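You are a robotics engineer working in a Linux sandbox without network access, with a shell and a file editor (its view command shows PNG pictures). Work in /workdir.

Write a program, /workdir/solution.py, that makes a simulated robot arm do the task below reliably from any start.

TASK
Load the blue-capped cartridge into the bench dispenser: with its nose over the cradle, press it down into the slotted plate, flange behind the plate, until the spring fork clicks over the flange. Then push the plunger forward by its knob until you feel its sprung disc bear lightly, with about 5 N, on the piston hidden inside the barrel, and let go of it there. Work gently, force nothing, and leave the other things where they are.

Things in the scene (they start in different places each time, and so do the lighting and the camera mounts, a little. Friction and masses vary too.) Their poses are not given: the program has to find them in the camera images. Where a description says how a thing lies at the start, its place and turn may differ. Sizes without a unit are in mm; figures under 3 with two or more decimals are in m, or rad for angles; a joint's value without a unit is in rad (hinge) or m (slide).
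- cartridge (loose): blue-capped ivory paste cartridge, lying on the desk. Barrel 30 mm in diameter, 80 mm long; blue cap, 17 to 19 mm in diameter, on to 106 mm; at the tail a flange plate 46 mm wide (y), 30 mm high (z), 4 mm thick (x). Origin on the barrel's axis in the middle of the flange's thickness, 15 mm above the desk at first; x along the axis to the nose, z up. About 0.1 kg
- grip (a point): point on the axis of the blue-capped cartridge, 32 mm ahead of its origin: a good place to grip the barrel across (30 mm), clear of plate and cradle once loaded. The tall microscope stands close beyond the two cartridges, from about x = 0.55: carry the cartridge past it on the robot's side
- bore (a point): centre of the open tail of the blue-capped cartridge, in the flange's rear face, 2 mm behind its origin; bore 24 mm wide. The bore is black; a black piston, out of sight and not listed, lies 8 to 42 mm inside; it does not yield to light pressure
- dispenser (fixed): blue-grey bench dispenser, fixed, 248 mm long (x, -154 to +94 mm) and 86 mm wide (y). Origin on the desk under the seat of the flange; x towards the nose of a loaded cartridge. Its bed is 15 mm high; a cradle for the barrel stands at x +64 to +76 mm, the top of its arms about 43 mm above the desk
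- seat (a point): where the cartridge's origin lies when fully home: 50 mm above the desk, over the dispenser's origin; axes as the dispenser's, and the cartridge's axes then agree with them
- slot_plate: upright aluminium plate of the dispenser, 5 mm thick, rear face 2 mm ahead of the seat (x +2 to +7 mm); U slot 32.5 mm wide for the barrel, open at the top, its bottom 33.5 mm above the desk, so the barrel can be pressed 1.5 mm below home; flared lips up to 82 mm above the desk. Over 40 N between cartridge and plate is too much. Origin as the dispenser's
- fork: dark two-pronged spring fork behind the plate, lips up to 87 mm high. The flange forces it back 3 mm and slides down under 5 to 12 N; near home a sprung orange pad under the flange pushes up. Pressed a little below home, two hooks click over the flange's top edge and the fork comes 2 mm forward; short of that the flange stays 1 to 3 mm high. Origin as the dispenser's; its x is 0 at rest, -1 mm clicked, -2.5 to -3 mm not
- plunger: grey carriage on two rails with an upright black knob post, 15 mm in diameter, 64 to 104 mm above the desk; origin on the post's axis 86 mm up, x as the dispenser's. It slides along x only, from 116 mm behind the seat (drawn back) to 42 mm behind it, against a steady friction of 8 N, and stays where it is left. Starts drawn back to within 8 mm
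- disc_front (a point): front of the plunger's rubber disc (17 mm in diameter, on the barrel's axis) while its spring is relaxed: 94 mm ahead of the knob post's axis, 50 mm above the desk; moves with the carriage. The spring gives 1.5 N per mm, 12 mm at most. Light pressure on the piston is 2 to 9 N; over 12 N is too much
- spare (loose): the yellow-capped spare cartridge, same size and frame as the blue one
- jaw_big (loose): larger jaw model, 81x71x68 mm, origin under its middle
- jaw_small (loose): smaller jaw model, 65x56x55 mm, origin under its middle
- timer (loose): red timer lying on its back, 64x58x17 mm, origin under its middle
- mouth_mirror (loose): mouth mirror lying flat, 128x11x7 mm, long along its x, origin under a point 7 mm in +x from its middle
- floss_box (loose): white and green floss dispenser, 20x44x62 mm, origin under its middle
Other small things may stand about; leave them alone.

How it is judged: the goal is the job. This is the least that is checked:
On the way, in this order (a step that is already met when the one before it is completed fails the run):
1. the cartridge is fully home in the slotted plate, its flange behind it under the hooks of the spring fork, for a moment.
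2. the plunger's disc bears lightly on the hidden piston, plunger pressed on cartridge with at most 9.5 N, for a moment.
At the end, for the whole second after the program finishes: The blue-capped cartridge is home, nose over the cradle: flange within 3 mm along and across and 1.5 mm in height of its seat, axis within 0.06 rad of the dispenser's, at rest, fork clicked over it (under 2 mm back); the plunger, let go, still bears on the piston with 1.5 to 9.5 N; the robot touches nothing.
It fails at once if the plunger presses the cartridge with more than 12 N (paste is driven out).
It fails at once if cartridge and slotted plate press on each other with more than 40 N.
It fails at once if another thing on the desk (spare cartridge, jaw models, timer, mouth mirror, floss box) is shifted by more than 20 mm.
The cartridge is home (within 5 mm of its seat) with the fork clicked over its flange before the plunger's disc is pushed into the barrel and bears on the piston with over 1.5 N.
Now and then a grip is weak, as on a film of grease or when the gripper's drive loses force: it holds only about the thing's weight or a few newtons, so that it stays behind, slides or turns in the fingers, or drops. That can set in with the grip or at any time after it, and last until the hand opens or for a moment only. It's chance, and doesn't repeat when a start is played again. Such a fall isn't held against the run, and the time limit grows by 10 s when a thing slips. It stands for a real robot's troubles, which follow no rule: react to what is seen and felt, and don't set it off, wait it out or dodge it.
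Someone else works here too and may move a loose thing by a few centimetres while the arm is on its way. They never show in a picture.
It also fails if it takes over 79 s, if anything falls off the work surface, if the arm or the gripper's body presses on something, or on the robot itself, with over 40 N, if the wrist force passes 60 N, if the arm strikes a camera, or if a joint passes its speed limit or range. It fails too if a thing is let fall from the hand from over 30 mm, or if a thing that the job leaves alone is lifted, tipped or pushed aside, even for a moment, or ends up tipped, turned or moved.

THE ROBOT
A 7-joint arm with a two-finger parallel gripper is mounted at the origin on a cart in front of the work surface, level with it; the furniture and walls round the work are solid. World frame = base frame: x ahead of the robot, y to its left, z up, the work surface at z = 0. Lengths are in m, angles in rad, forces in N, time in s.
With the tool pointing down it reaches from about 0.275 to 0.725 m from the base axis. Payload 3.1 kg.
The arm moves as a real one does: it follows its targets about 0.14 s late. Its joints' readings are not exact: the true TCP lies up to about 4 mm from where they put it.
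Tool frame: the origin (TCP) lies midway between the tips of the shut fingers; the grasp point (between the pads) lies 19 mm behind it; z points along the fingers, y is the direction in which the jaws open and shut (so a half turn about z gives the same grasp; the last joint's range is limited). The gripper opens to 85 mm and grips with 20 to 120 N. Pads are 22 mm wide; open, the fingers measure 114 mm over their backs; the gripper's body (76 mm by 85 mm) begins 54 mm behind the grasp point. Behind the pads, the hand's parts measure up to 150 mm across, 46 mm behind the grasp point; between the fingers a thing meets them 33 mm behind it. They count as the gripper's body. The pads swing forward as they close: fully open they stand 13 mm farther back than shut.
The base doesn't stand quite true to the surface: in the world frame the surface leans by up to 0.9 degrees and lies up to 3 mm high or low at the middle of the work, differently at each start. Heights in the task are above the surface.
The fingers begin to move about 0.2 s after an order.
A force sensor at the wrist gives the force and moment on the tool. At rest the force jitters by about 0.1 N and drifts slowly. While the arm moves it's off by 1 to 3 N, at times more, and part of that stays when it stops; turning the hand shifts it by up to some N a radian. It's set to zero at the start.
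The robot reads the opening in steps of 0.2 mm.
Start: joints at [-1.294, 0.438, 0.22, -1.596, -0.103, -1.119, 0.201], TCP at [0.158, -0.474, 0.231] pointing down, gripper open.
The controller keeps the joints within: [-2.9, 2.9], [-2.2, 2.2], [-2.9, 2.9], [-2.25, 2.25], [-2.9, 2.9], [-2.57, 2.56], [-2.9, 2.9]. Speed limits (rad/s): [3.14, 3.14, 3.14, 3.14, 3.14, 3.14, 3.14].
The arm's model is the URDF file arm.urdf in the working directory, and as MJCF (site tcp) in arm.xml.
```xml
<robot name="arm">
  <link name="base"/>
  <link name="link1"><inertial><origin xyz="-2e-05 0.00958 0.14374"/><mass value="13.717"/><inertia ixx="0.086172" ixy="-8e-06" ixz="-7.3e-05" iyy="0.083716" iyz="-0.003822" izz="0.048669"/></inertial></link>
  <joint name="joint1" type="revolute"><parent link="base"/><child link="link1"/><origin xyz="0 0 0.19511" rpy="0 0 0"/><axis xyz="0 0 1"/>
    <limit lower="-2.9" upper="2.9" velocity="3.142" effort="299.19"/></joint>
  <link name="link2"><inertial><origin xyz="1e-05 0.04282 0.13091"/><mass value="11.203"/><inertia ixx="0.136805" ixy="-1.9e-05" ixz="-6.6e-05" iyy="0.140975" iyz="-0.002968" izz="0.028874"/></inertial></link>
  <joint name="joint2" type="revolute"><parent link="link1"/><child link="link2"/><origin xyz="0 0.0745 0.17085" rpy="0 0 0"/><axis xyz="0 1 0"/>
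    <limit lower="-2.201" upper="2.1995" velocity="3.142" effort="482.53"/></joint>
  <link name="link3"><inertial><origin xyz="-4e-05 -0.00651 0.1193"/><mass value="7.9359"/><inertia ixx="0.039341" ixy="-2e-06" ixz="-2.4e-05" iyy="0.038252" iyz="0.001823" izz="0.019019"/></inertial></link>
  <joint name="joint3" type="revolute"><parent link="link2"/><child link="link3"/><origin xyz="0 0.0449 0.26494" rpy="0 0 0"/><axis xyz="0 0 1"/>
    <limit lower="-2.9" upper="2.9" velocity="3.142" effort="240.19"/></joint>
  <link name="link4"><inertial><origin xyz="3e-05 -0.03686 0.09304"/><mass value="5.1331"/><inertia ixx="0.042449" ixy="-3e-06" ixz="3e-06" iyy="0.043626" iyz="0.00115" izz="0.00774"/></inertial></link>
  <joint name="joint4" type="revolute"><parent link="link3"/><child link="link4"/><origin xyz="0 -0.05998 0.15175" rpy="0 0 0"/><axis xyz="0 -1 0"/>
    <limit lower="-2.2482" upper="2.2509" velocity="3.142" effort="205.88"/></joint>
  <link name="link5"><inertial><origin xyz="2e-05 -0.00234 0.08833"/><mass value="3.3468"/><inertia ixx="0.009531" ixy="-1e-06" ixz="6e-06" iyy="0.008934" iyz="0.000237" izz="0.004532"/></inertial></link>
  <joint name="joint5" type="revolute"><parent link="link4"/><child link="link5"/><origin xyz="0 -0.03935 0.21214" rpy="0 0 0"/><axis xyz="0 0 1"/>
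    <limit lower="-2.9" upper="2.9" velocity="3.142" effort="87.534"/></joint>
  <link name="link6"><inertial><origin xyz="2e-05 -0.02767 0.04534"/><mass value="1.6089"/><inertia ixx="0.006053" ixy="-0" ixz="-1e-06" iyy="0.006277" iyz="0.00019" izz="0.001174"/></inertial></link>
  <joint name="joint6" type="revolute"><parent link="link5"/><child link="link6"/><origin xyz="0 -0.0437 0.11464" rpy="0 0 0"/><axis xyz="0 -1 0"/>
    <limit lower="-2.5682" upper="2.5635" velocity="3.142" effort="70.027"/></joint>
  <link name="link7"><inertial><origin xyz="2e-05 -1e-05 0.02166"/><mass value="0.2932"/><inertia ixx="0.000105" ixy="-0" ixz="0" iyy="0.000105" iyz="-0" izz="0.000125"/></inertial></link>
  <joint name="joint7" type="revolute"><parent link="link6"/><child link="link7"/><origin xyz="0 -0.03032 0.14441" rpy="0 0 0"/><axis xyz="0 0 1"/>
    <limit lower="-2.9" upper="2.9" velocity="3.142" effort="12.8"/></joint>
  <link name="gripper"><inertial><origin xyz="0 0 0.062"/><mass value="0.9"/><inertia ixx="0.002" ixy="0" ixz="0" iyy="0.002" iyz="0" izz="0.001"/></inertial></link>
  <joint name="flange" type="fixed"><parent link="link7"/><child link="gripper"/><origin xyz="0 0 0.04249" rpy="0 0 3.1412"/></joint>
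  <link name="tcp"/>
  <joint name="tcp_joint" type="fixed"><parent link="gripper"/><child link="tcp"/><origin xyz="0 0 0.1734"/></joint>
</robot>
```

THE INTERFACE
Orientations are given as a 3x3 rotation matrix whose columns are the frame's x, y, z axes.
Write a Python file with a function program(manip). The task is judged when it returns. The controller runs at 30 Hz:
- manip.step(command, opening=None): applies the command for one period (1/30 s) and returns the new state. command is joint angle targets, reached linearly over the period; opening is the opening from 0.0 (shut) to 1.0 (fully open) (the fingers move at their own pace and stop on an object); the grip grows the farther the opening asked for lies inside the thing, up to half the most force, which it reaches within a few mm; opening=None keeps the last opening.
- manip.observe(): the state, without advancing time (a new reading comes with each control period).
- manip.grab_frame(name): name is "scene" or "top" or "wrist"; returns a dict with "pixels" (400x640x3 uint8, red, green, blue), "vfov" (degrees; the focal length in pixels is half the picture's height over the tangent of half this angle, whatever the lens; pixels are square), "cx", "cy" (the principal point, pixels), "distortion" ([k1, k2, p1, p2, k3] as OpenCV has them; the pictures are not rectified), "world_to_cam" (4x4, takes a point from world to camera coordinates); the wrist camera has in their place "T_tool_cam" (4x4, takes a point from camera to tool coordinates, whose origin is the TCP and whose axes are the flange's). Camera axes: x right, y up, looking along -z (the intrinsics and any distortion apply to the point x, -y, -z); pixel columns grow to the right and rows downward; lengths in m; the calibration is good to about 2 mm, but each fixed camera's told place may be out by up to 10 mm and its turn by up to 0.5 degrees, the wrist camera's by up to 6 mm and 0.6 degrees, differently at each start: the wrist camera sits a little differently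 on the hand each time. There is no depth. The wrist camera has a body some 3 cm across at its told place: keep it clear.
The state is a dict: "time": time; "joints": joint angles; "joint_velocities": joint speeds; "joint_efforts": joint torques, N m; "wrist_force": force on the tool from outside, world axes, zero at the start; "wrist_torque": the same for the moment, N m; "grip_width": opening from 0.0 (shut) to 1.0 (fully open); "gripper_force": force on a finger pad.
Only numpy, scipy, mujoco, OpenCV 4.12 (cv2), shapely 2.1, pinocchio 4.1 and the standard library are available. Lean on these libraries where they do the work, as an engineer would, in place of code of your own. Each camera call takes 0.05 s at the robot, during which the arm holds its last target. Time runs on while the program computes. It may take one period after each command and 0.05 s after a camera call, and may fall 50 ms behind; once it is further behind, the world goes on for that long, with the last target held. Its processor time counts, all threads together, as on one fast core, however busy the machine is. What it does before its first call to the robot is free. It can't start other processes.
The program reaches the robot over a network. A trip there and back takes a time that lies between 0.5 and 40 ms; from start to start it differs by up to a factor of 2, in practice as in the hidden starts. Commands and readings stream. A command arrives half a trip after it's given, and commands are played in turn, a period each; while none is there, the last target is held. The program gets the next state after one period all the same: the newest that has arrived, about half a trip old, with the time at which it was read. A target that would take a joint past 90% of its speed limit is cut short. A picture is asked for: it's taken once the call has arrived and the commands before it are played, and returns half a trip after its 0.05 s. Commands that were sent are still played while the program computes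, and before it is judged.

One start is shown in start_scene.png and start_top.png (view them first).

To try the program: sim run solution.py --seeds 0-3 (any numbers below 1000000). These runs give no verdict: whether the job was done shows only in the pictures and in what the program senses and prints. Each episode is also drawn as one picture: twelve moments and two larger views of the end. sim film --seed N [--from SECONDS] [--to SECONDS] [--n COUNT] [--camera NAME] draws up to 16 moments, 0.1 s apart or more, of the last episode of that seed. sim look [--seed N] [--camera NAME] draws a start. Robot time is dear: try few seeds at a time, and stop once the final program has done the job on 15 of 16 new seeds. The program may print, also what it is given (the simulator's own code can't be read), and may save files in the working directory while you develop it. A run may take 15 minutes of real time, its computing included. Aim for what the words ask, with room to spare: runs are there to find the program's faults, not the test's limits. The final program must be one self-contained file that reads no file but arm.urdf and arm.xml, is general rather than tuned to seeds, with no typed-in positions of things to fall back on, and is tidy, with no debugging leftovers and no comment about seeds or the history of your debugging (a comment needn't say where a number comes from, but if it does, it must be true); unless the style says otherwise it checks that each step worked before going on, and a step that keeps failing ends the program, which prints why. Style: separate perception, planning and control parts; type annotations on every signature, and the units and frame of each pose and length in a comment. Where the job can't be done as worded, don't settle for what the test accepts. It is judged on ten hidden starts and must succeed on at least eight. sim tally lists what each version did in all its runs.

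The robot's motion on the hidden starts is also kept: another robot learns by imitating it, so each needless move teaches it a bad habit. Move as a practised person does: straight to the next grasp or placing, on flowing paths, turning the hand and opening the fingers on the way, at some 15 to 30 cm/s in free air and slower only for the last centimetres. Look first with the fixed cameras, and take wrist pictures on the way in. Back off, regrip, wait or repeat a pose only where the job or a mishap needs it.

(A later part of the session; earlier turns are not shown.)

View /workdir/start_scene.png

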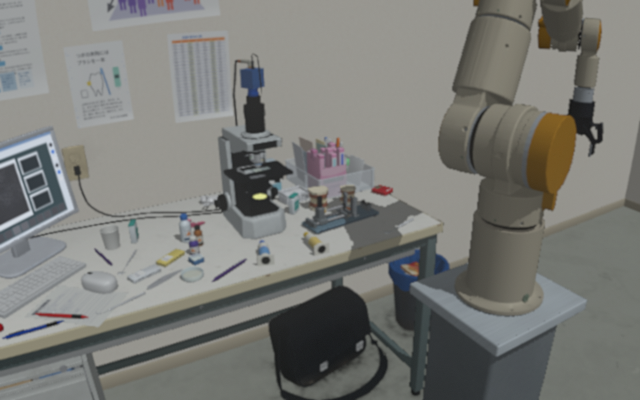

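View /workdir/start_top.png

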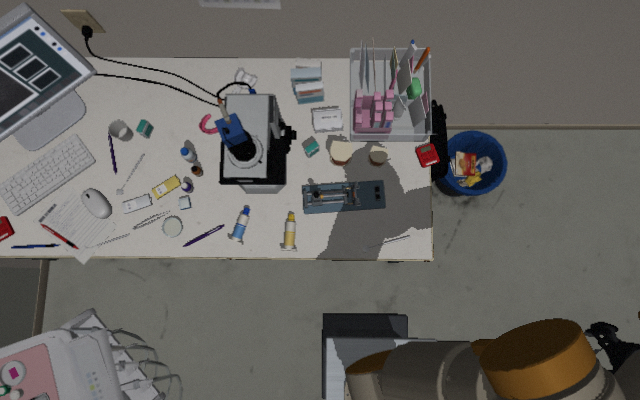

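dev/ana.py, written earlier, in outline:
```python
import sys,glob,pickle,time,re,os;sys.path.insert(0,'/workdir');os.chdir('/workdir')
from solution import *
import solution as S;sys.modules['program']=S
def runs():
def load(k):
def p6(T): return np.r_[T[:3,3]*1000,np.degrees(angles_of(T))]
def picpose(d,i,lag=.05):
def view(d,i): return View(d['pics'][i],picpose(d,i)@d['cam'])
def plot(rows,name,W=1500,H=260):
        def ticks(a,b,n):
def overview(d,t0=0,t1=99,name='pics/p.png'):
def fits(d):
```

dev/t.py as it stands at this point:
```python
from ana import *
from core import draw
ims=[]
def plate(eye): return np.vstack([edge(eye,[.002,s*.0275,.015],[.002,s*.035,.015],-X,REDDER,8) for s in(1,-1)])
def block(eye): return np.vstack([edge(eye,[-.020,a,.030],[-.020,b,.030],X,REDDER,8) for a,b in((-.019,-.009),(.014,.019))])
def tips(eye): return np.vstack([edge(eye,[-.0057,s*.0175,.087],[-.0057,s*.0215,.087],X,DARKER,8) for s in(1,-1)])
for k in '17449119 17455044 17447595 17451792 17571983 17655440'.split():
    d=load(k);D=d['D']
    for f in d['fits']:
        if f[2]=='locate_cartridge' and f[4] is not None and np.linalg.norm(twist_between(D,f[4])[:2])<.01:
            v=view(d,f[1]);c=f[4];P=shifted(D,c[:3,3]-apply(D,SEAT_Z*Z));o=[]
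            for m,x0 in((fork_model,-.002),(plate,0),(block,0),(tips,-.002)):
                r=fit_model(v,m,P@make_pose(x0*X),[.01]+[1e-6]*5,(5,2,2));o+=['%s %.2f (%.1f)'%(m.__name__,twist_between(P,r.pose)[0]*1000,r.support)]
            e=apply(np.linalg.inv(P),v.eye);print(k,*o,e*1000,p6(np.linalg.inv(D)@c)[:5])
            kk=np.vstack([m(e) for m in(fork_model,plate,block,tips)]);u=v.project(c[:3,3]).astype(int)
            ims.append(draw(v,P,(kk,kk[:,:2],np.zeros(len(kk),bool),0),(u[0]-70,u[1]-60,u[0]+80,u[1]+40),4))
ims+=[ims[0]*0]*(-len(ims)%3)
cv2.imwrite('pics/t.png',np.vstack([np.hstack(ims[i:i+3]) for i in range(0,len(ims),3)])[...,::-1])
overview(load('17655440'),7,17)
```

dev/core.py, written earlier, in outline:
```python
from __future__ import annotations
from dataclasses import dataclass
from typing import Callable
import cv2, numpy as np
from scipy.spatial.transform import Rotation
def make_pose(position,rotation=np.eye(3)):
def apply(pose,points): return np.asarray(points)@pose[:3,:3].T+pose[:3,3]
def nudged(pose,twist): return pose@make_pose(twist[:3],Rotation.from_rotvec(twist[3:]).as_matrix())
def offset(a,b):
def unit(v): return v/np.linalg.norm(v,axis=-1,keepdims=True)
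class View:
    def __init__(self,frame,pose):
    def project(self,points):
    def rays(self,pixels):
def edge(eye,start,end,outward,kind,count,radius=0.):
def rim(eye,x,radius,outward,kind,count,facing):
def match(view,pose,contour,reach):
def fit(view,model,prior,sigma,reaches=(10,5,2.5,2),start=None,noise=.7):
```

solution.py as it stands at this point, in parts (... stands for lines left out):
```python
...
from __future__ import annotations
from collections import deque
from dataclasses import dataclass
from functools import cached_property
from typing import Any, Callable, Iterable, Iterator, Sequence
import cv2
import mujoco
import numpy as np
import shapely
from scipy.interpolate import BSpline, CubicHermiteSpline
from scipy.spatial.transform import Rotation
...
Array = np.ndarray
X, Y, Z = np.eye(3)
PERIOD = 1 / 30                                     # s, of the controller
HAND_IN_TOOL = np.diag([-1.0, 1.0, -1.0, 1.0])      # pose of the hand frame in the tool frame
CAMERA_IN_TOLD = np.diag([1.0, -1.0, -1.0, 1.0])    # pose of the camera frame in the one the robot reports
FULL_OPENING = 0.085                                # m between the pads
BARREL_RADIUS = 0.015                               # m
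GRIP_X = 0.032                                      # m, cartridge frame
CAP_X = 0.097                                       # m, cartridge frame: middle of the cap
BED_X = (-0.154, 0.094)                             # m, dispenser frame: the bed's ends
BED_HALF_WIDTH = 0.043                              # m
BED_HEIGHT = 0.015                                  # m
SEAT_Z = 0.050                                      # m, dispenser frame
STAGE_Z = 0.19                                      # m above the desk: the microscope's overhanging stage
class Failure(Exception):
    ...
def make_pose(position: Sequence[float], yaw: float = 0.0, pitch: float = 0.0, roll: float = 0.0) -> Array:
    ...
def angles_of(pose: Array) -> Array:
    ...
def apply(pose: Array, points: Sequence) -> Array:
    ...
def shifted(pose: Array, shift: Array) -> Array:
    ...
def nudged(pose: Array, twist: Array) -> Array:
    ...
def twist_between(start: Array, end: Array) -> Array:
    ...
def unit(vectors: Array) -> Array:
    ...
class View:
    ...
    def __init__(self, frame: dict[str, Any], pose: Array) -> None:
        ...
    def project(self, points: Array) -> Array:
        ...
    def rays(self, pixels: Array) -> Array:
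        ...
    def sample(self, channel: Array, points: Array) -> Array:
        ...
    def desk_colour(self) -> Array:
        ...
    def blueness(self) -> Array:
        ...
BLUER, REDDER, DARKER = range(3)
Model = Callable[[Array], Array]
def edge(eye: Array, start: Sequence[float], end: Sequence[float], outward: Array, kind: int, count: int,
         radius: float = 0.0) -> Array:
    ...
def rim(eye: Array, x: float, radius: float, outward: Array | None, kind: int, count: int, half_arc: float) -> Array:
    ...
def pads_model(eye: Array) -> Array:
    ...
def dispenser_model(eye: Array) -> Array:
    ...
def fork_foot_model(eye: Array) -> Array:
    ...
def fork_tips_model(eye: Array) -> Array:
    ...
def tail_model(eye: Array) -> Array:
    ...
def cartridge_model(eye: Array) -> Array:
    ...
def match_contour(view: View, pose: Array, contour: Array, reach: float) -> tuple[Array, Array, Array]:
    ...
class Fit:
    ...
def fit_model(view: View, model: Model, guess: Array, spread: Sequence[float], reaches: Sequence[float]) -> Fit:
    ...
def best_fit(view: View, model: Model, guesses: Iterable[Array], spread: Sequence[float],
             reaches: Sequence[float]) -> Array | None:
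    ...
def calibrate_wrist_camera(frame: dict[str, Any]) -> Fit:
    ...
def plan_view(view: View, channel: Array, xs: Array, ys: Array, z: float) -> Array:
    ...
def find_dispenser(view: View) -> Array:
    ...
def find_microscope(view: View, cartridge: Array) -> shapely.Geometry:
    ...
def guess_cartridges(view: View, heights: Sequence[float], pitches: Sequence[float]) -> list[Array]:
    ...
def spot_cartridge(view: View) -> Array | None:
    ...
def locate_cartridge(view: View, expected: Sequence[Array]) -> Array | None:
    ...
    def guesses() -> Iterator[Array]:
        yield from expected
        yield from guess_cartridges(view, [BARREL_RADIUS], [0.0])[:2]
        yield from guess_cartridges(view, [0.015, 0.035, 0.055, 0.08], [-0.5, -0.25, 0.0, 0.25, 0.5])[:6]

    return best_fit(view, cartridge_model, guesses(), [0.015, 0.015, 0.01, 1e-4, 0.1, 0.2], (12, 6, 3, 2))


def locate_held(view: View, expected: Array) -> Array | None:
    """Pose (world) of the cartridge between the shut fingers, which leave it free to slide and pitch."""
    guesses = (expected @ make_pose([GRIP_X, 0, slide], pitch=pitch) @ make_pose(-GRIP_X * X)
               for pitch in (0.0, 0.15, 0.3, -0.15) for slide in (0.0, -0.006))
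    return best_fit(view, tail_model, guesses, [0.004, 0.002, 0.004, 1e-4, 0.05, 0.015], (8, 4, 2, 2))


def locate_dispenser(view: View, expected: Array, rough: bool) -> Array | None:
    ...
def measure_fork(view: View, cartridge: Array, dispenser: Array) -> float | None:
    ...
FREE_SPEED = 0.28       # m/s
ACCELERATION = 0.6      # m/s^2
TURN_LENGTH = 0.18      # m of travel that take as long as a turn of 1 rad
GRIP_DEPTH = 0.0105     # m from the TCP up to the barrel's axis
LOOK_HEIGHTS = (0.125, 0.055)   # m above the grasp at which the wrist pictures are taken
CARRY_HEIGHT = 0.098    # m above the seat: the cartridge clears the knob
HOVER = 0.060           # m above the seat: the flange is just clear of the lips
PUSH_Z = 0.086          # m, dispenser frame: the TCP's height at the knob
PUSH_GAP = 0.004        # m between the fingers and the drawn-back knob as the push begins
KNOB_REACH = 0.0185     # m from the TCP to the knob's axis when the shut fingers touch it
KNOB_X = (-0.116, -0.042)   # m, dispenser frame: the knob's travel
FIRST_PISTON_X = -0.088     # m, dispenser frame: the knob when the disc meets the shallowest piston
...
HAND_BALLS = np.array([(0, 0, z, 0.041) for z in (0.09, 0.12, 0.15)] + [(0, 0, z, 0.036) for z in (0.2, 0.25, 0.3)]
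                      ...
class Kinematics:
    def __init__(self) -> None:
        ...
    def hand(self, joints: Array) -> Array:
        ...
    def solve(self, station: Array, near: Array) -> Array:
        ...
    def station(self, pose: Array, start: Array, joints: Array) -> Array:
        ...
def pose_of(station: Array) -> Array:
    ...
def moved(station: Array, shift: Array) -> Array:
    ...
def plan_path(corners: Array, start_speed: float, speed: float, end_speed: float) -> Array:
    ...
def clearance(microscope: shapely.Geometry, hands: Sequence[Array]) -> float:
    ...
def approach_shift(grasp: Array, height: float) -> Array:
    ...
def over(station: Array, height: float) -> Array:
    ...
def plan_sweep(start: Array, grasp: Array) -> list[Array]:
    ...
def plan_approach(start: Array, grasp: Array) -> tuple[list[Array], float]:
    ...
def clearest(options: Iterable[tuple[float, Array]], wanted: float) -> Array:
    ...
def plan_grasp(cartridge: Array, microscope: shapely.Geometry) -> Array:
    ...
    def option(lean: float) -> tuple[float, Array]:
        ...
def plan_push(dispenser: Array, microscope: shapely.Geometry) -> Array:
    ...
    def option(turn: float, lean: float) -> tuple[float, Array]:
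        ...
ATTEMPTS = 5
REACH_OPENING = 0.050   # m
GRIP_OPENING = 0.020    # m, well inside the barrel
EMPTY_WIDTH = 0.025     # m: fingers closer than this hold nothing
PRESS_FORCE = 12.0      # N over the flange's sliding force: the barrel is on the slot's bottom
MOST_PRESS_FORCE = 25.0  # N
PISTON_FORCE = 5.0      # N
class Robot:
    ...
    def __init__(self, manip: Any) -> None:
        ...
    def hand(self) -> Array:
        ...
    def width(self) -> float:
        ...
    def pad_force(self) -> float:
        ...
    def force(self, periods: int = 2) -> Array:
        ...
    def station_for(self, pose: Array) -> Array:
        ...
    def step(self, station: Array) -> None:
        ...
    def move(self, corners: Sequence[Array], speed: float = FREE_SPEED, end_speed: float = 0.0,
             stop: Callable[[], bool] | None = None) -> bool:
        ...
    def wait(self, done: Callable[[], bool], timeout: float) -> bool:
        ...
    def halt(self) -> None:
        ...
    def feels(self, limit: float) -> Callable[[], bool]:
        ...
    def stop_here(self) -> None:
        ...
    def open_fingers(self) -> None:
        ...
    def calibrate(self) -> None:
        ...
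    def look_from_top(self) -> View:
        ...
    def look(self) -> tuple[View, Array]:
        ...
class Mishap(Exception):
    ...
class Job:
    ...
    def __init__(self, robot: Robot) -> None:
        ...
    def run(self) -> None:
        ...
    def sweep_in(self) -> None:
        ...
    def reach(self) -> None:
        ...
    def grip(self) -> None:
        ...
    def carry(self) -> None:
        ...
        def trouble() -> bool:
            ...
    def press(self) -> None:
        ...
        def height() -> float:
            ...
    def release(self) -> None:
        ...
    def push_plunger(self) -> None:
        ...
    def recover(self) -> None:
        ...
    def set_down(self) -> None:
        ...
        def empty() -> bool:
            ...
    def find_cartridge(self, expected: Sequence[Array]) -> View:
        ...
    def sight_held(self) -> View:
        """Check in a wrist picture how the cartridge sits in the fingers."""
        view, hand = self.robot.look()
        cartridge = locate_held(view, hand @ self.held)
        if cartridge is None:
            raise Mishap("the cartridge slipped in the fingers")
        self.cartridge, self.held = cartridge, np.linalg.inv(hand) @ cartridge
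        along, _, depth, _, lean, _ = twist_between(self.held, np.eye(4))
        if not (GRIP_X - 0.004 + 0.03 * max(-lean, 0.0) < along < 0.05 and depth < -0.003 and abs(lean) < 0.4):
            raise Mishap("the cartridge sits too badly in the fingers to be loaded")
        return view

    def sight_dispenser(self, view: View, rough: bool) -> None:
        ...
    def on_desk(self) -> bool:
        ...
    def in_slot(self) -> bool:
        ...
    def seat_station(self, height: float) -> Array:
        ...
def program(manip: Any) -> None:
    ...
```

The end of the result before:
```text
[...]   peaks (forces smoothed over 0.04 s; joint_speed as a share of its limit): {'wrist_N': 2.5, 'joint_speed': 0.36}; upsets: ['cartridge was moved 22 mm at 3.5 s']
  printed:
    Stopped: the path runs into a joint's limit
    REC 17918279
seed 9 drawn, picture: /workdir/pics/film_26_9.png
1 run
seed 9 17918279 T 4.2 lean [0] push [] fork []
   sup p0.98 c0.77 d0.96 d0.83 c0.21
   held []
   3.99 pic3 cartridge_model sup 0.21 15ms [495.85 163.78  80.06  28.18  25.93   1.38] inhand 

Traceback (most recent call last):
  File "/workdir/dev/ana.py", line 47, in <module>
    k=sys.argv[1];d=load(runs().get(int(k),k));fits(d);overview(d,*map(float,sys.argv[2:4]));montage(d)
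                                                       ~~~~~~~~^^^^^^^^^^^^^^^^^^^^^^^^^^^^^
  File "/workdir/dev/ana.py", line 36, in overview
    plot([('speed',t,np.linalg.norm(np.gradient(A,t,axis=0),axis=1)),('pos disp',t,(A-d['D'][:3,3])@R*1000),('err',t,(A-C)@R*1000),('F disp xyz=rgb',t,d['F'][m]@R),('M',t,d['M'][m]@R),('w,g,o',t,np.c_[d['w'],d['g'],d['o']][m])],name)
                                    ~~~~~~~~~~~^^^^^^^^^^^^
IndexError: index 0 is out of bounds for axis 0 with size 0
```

```bash
cd /workdir; cat > dev/t.py <<'E'
from ana import *
d=load('17918279');montage(d,'pics/m9.png',box=(0,0,640,400),n=3)
print(np.array([l[0] for l in d['log']])[-40::4]);fits(d)
v=view(d,3);print(v.desk_colour,[p6(g) for g in guess_cartridges(v,[.015],[0.])])
E
python3 dev/t.py
```

View /workdir/pics/m9.png

View /workdir/pics/m8.png

```text
[[-0.18  0.41  0.37 -1.74 -0.17 -1.02 -2.07]
 [-0.12  0.41  0.38 -1.74 -0.18 -1.02 -2.21]
 [-0.05  0.42  0.38 -1.73 -0.18 -1.02 -2.25]
 [ 0.02  0.44  0.38 -1.72 -0.19 -1.01 -2.36]
 [ 0.07  0.46  0.38 -1.71 -0.2  -1.01 -2.51]
 [ 0.12  0.49  0.38 -1.69 -0.21 -1.   -2.67]
 [ 0.16  0.53  0.38 -1.67 -0.23 -0.99 -2.79]
 [ 0.18  0.58  0.38 -1.65 -0.25 -0.96 -2.85]
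 [ 0.19  0.62  0.38 -1.64 -0.27 -0.94 -2.86]
 [ 0.19  0.6   0.38 -1.62 -0.26 -0.97 -2.87]]
   0.12 pic1 pads_model sup 0.98 48ms [ 1.51  2.88  3.6  -0.04 -0.03  0.01] inhand 
   0.12 pic1 cartridge_model sup 0.77 7ms [516.28 179.41  15.    21.82  -0.     0.  ] inhand 
   0.12 pic1 dispenser_model sup 0.96 16ms [572.61 -23.93  -0.   -82.23   0.    -0.  ] inhand 
   3.02 pic2 dispenser_model sup 0.83 19ms [564.8  -24.81  -0.45 -81.71  -0.19  -0.84] inhand 
   3.99 pic3 cartridge_model sup 0.21 15ms [495.85 163.78  80.06  28.18  25.93   1.38] inhand 
[182. 186. 184.] []
```

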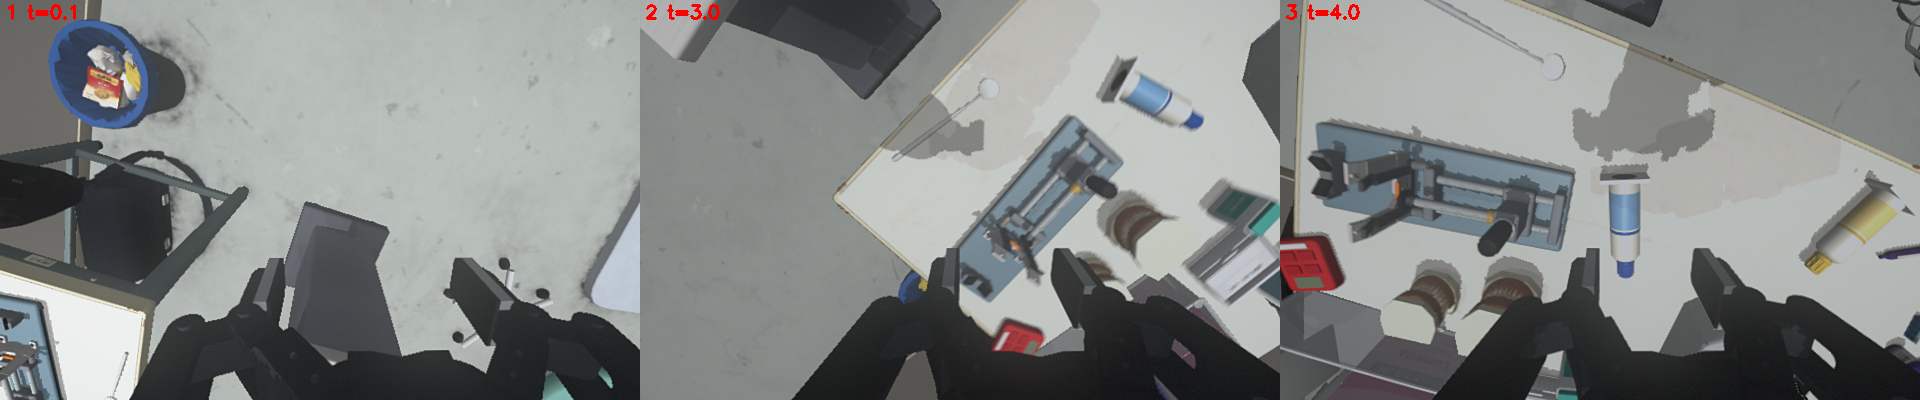

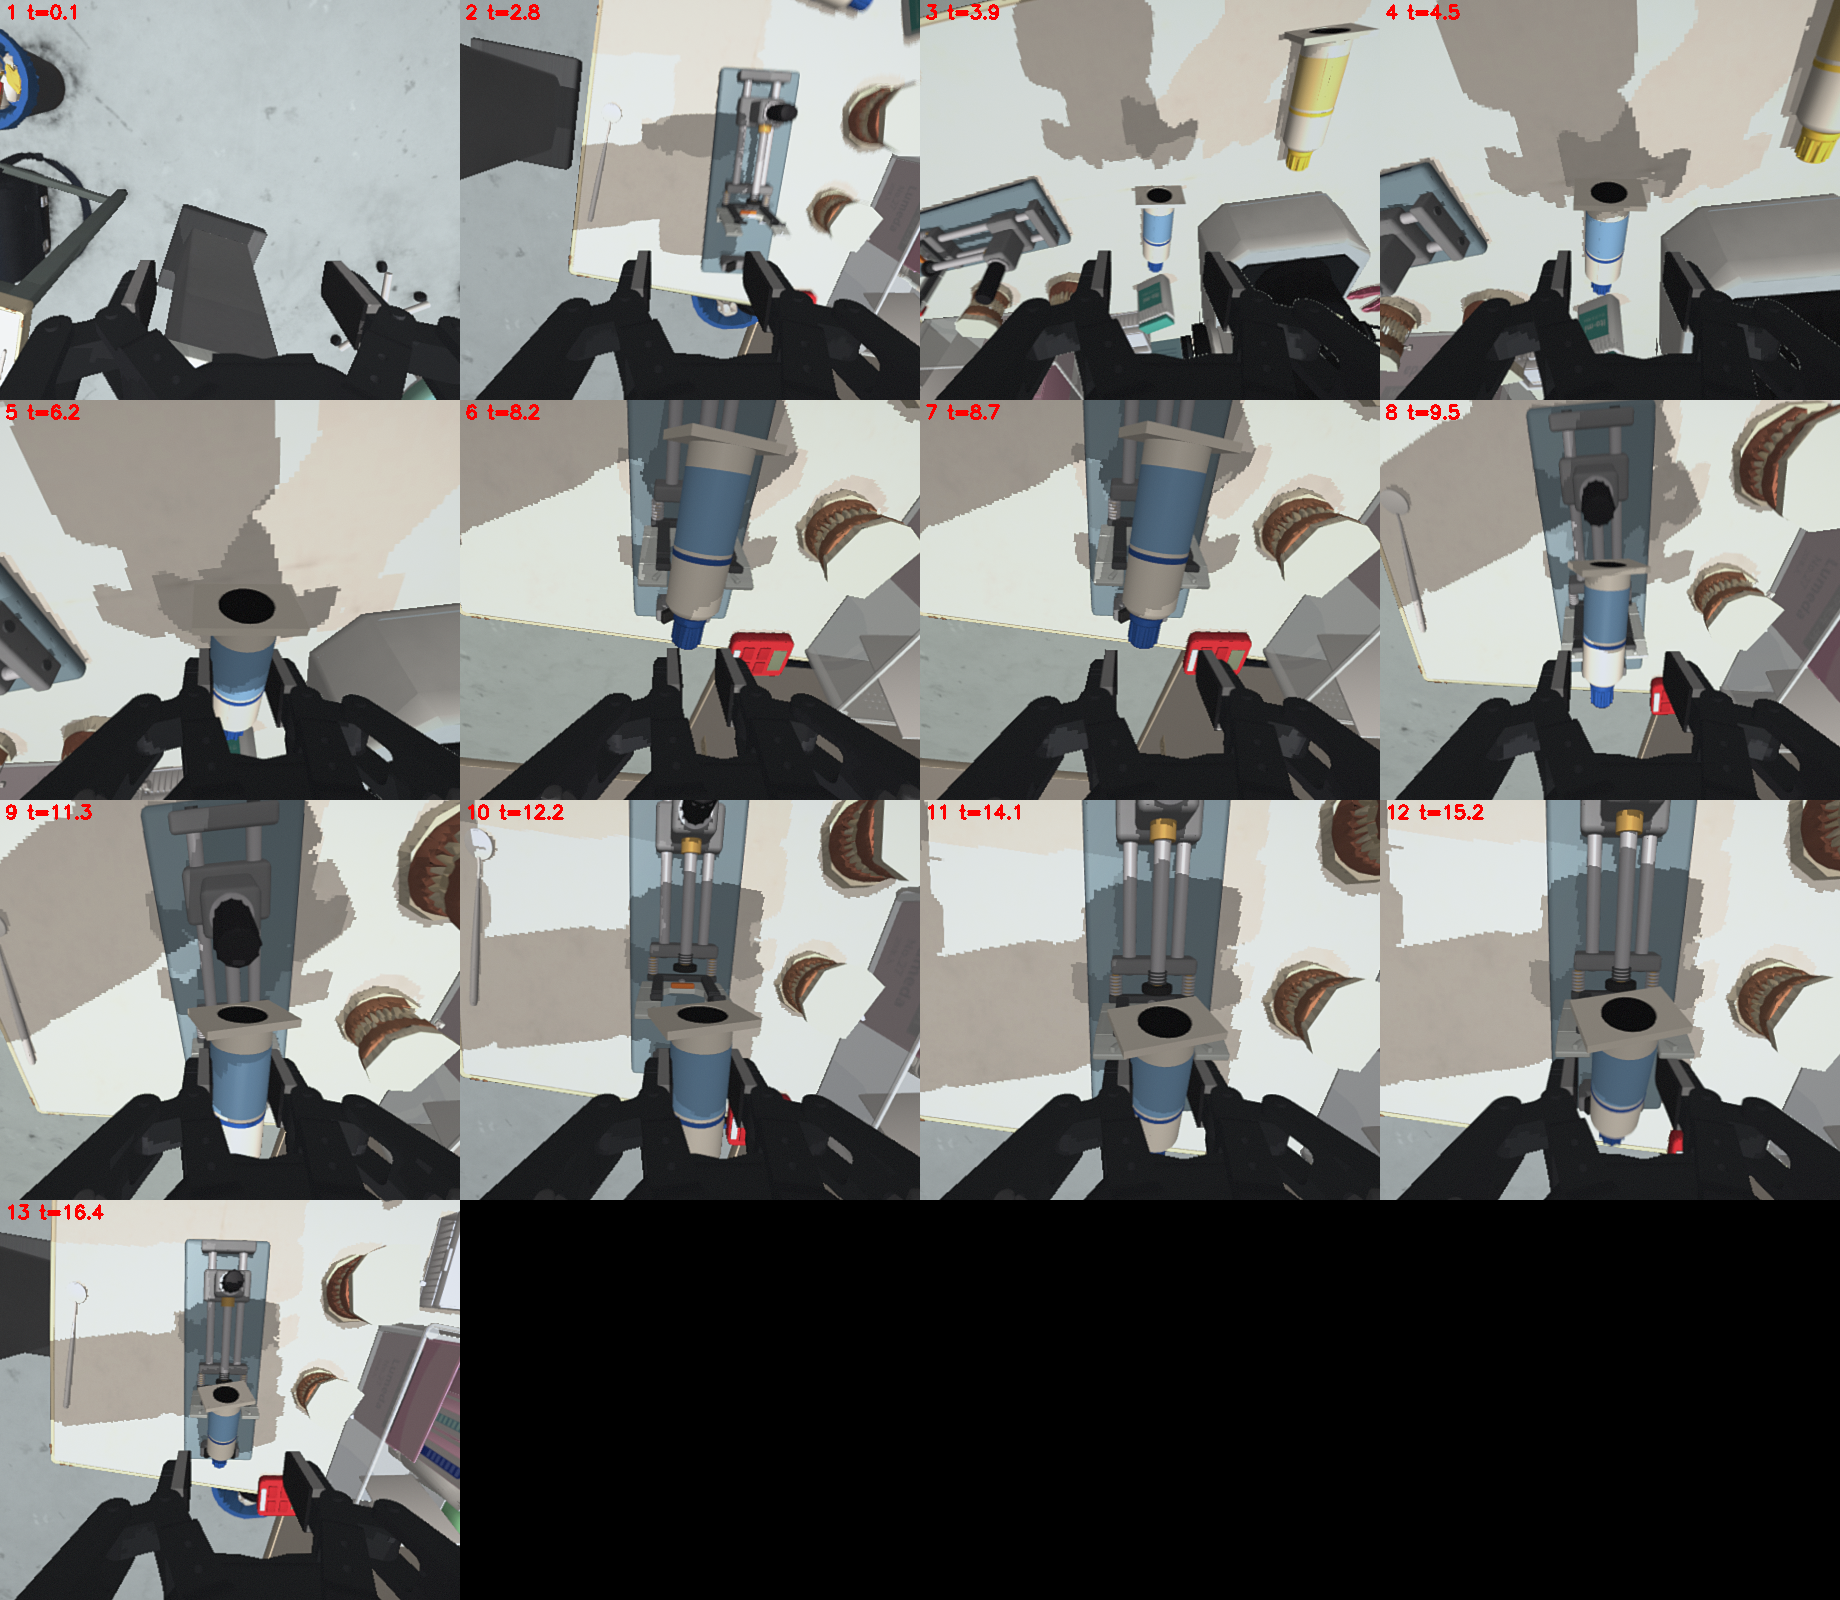

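```bash
cd /workdir; cat > dev/t.py <<'E'
from ana import *
from core import draw
for k,i in(('17918279',3),('17880272',13),('17880272',12),('17880272',3),('17880272',7)):
    d=load(k);v=view(d,i)
    n,_,st,c=cv2.connectedComponentsWithStats((v.blueness>.65).astype(np.uint8));print(k,i,v.desk_colour,[(s[4],u.round()) for s,u in zip(st[1:],c[1:]) if s[4]>5])
    x=345 if i!=7 else 338;print(v.blueness[170:300:4,x])
def outline(eye):
    return np.vstack([edge(eye,[-.002,-.021,s*.015],[-.002,.021,s*.015],s*Z,0,12) for s in(1,-1)]+[edge(eye,[-.002,s*.023,-.013],[-.002,s*.023,.013],s*Y,0,8) for s in(1,-1)])
def roll(v,c):
    rolls=np.radians(np.arange(-90,90,2));sc=[]
    for r in rolls:
        p=c@make_pose([0,0,0],roll=r);k=outline(apply(np.linalg.inv(p),v.eye));w=.0007*k[:,3:6]
        a,b=v.sample(v.image,apply(p,np.array([k[:,:3]+w,k[:,:3]-w])));sc.append(np.minimum(np.abs(a-b).mean(1),12).mean())
    sc=np.array(sc);b=sc.argmax();return np.degrees(rolls[b]),sc[b].round(1),np.delete(sc,np.arange(b-4,b+5)%90).max().round(1)
for f in sorted(glob.glob('data/run_*'))[1:]:
    d=load(f[9:-4]);print(f,[(x[1],)+tuple(map(float,roll(view(d,x[1]),x[4]))) for x in d['fits'] if x[2]=='locate_held' and x[4] is not None])
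E
python3 dev/t.py
```

```text
17918279 3 [182. 186. 184.] [(np.int32(13), array([345., 264.])), (np.int32(33), array([345., 271.]))]
[-0.03 -0.01  0.01  0.04  0.03  0.04  0.15  0.38  0.37  0.38  0.34  0.34  0.35  0.35  0.35  0.22  0.62  0.03  0.04  0.04  0.04  0.04  0.04  0.2   0.65  0.66  0.65  0.17  0.01  0.    0.   -0.   -0.  ]
17880272 13 [226. 231. 230.] [(np.int32(340), array([562., 262.])), (np.int32(64), array([339., 263.])), (np.int32(679), array([353., 304.]))]
[-0.02 -0.01 -0.   -0.1  -0.12  0.04  0.03  0.   -0.11 -0.13 -0.13 -0.15  0.44  0.43  0.43  0.42  0.43  0.43  0.09 -0.14 -0.13 -0.13 -0.14  0.69  0.02 -0.   -0.   -0.   -0.   -0.12  0.62  0.74  0.76]
17880272 12 [226. 231. 229.] [(np.int32(21), array([354., 310.])), (np.int32(65), array([351., 341.]))]
[ 0.05  0.18  0.18  0.12  0.12  0.11 -0.07 -0.12 -0.11  0.05  0.03  0.05  0.01 -0.11 -0.12 -0.12 -0.12 -0.12 -0.12 -0.12 -0.13  0.37  0.42  0.42  0.42  0.42  0.41  0.42  0.41  0.42  0.41  0.42  0.42]
17880272 3 [211. 217. 214.] [(np.int32(9), array([636., 250.])), (np.int32(82), array([355., 267.]))]
[-0.   -0.   -0.    0.   -0.08 -0.13 -0.12 -0.13 -0.13  0.02 -0.01  0.45  0.45  0.45  0.45  0.44  0.45  0.25  0.02 -0.14 -0.14 -0.13 -0.08 -0.02 -0.02 -0.02 -0.   -0.   -0.04 -0.03  0.57  0.34  0.24]
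17880272 7 [221. 226. 217.] [(np.int32(258), array([357., 159.])), (np.int32(781), array([343., 232.]))]
[-0.09 -0.09 -0.09 -0.1  -0.09 -0.09 -0.09 -0.1  -0.09 -0.1  -0.09 -0.1   1.    1.11  1.08  1.1   1.12  1.12  1.1   1.11  0.03  0.04  0.04  0.04  0.04  0.04  0.04  0.04  0.04  0.04  0.04  0.04  0.04]
data/run_16822856.pkl [(4, 0.0, 11.399999618530273, 6.699999809265137), (5, 0.0, 12.0, 8.0), (6, 2.0, 10.600000381469727, 8.100000381469727)]
data/run_17447595.pkl [(5, 0.0, 6.599999904632568, 3.5), (6, 0.0, 9.800000190734863, 6.599999904632568)]
data/run_17449119.pkl [(5, 0.0, 11.899999618530273, 6.699999809265137), (6, 0.0, 10.800000190734863, 7.199999809265137)]
data/run_17451792.pkl [(5, -2.0, 12.0, 7.599999904632568), (6, 0.0, 11.800000190734863, 7.300000190734863)]
data/run_17455044.pkl [(5, 0.0, 12.0, 9.399999618530273), (6, 2.0, 11.600000381469727, 9.199999809265137)]
data/run_17571983.pkl [(5, 6.000000000000001, 11.800000190734863, 11.300000190734863), (6, 0.0, 10.800000190734863, 9.0)]
data/run_17655440.pkl [(5, 0.0, 12.0, 7.900000095367432), (9, -2.0, 11.199999809265137, 9.699999809265137), (12, 0.0, 11.699999809265137, 8.100000381469727), (13, -2.0, 11.300000190734863, 9.300000190734863)]
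data/run_17808532.pkl [(5, 0.0, 10.199999809265137, 6.699999809265137), (10, 2.0, 10.399999618530273, 7.800000190734863), (11, 0.0, 9.300000190734863, 7.400000095367432)]
data/run_17880272.pkl [(5, -2.0, 7.099999904632568, 3.700000047683716), (9, -18.0, 9.600000381469727, 7.199999809265137), (10, -18.0, 9.5, 7.900000095367432)]
data/run_17918279.pkl []
```

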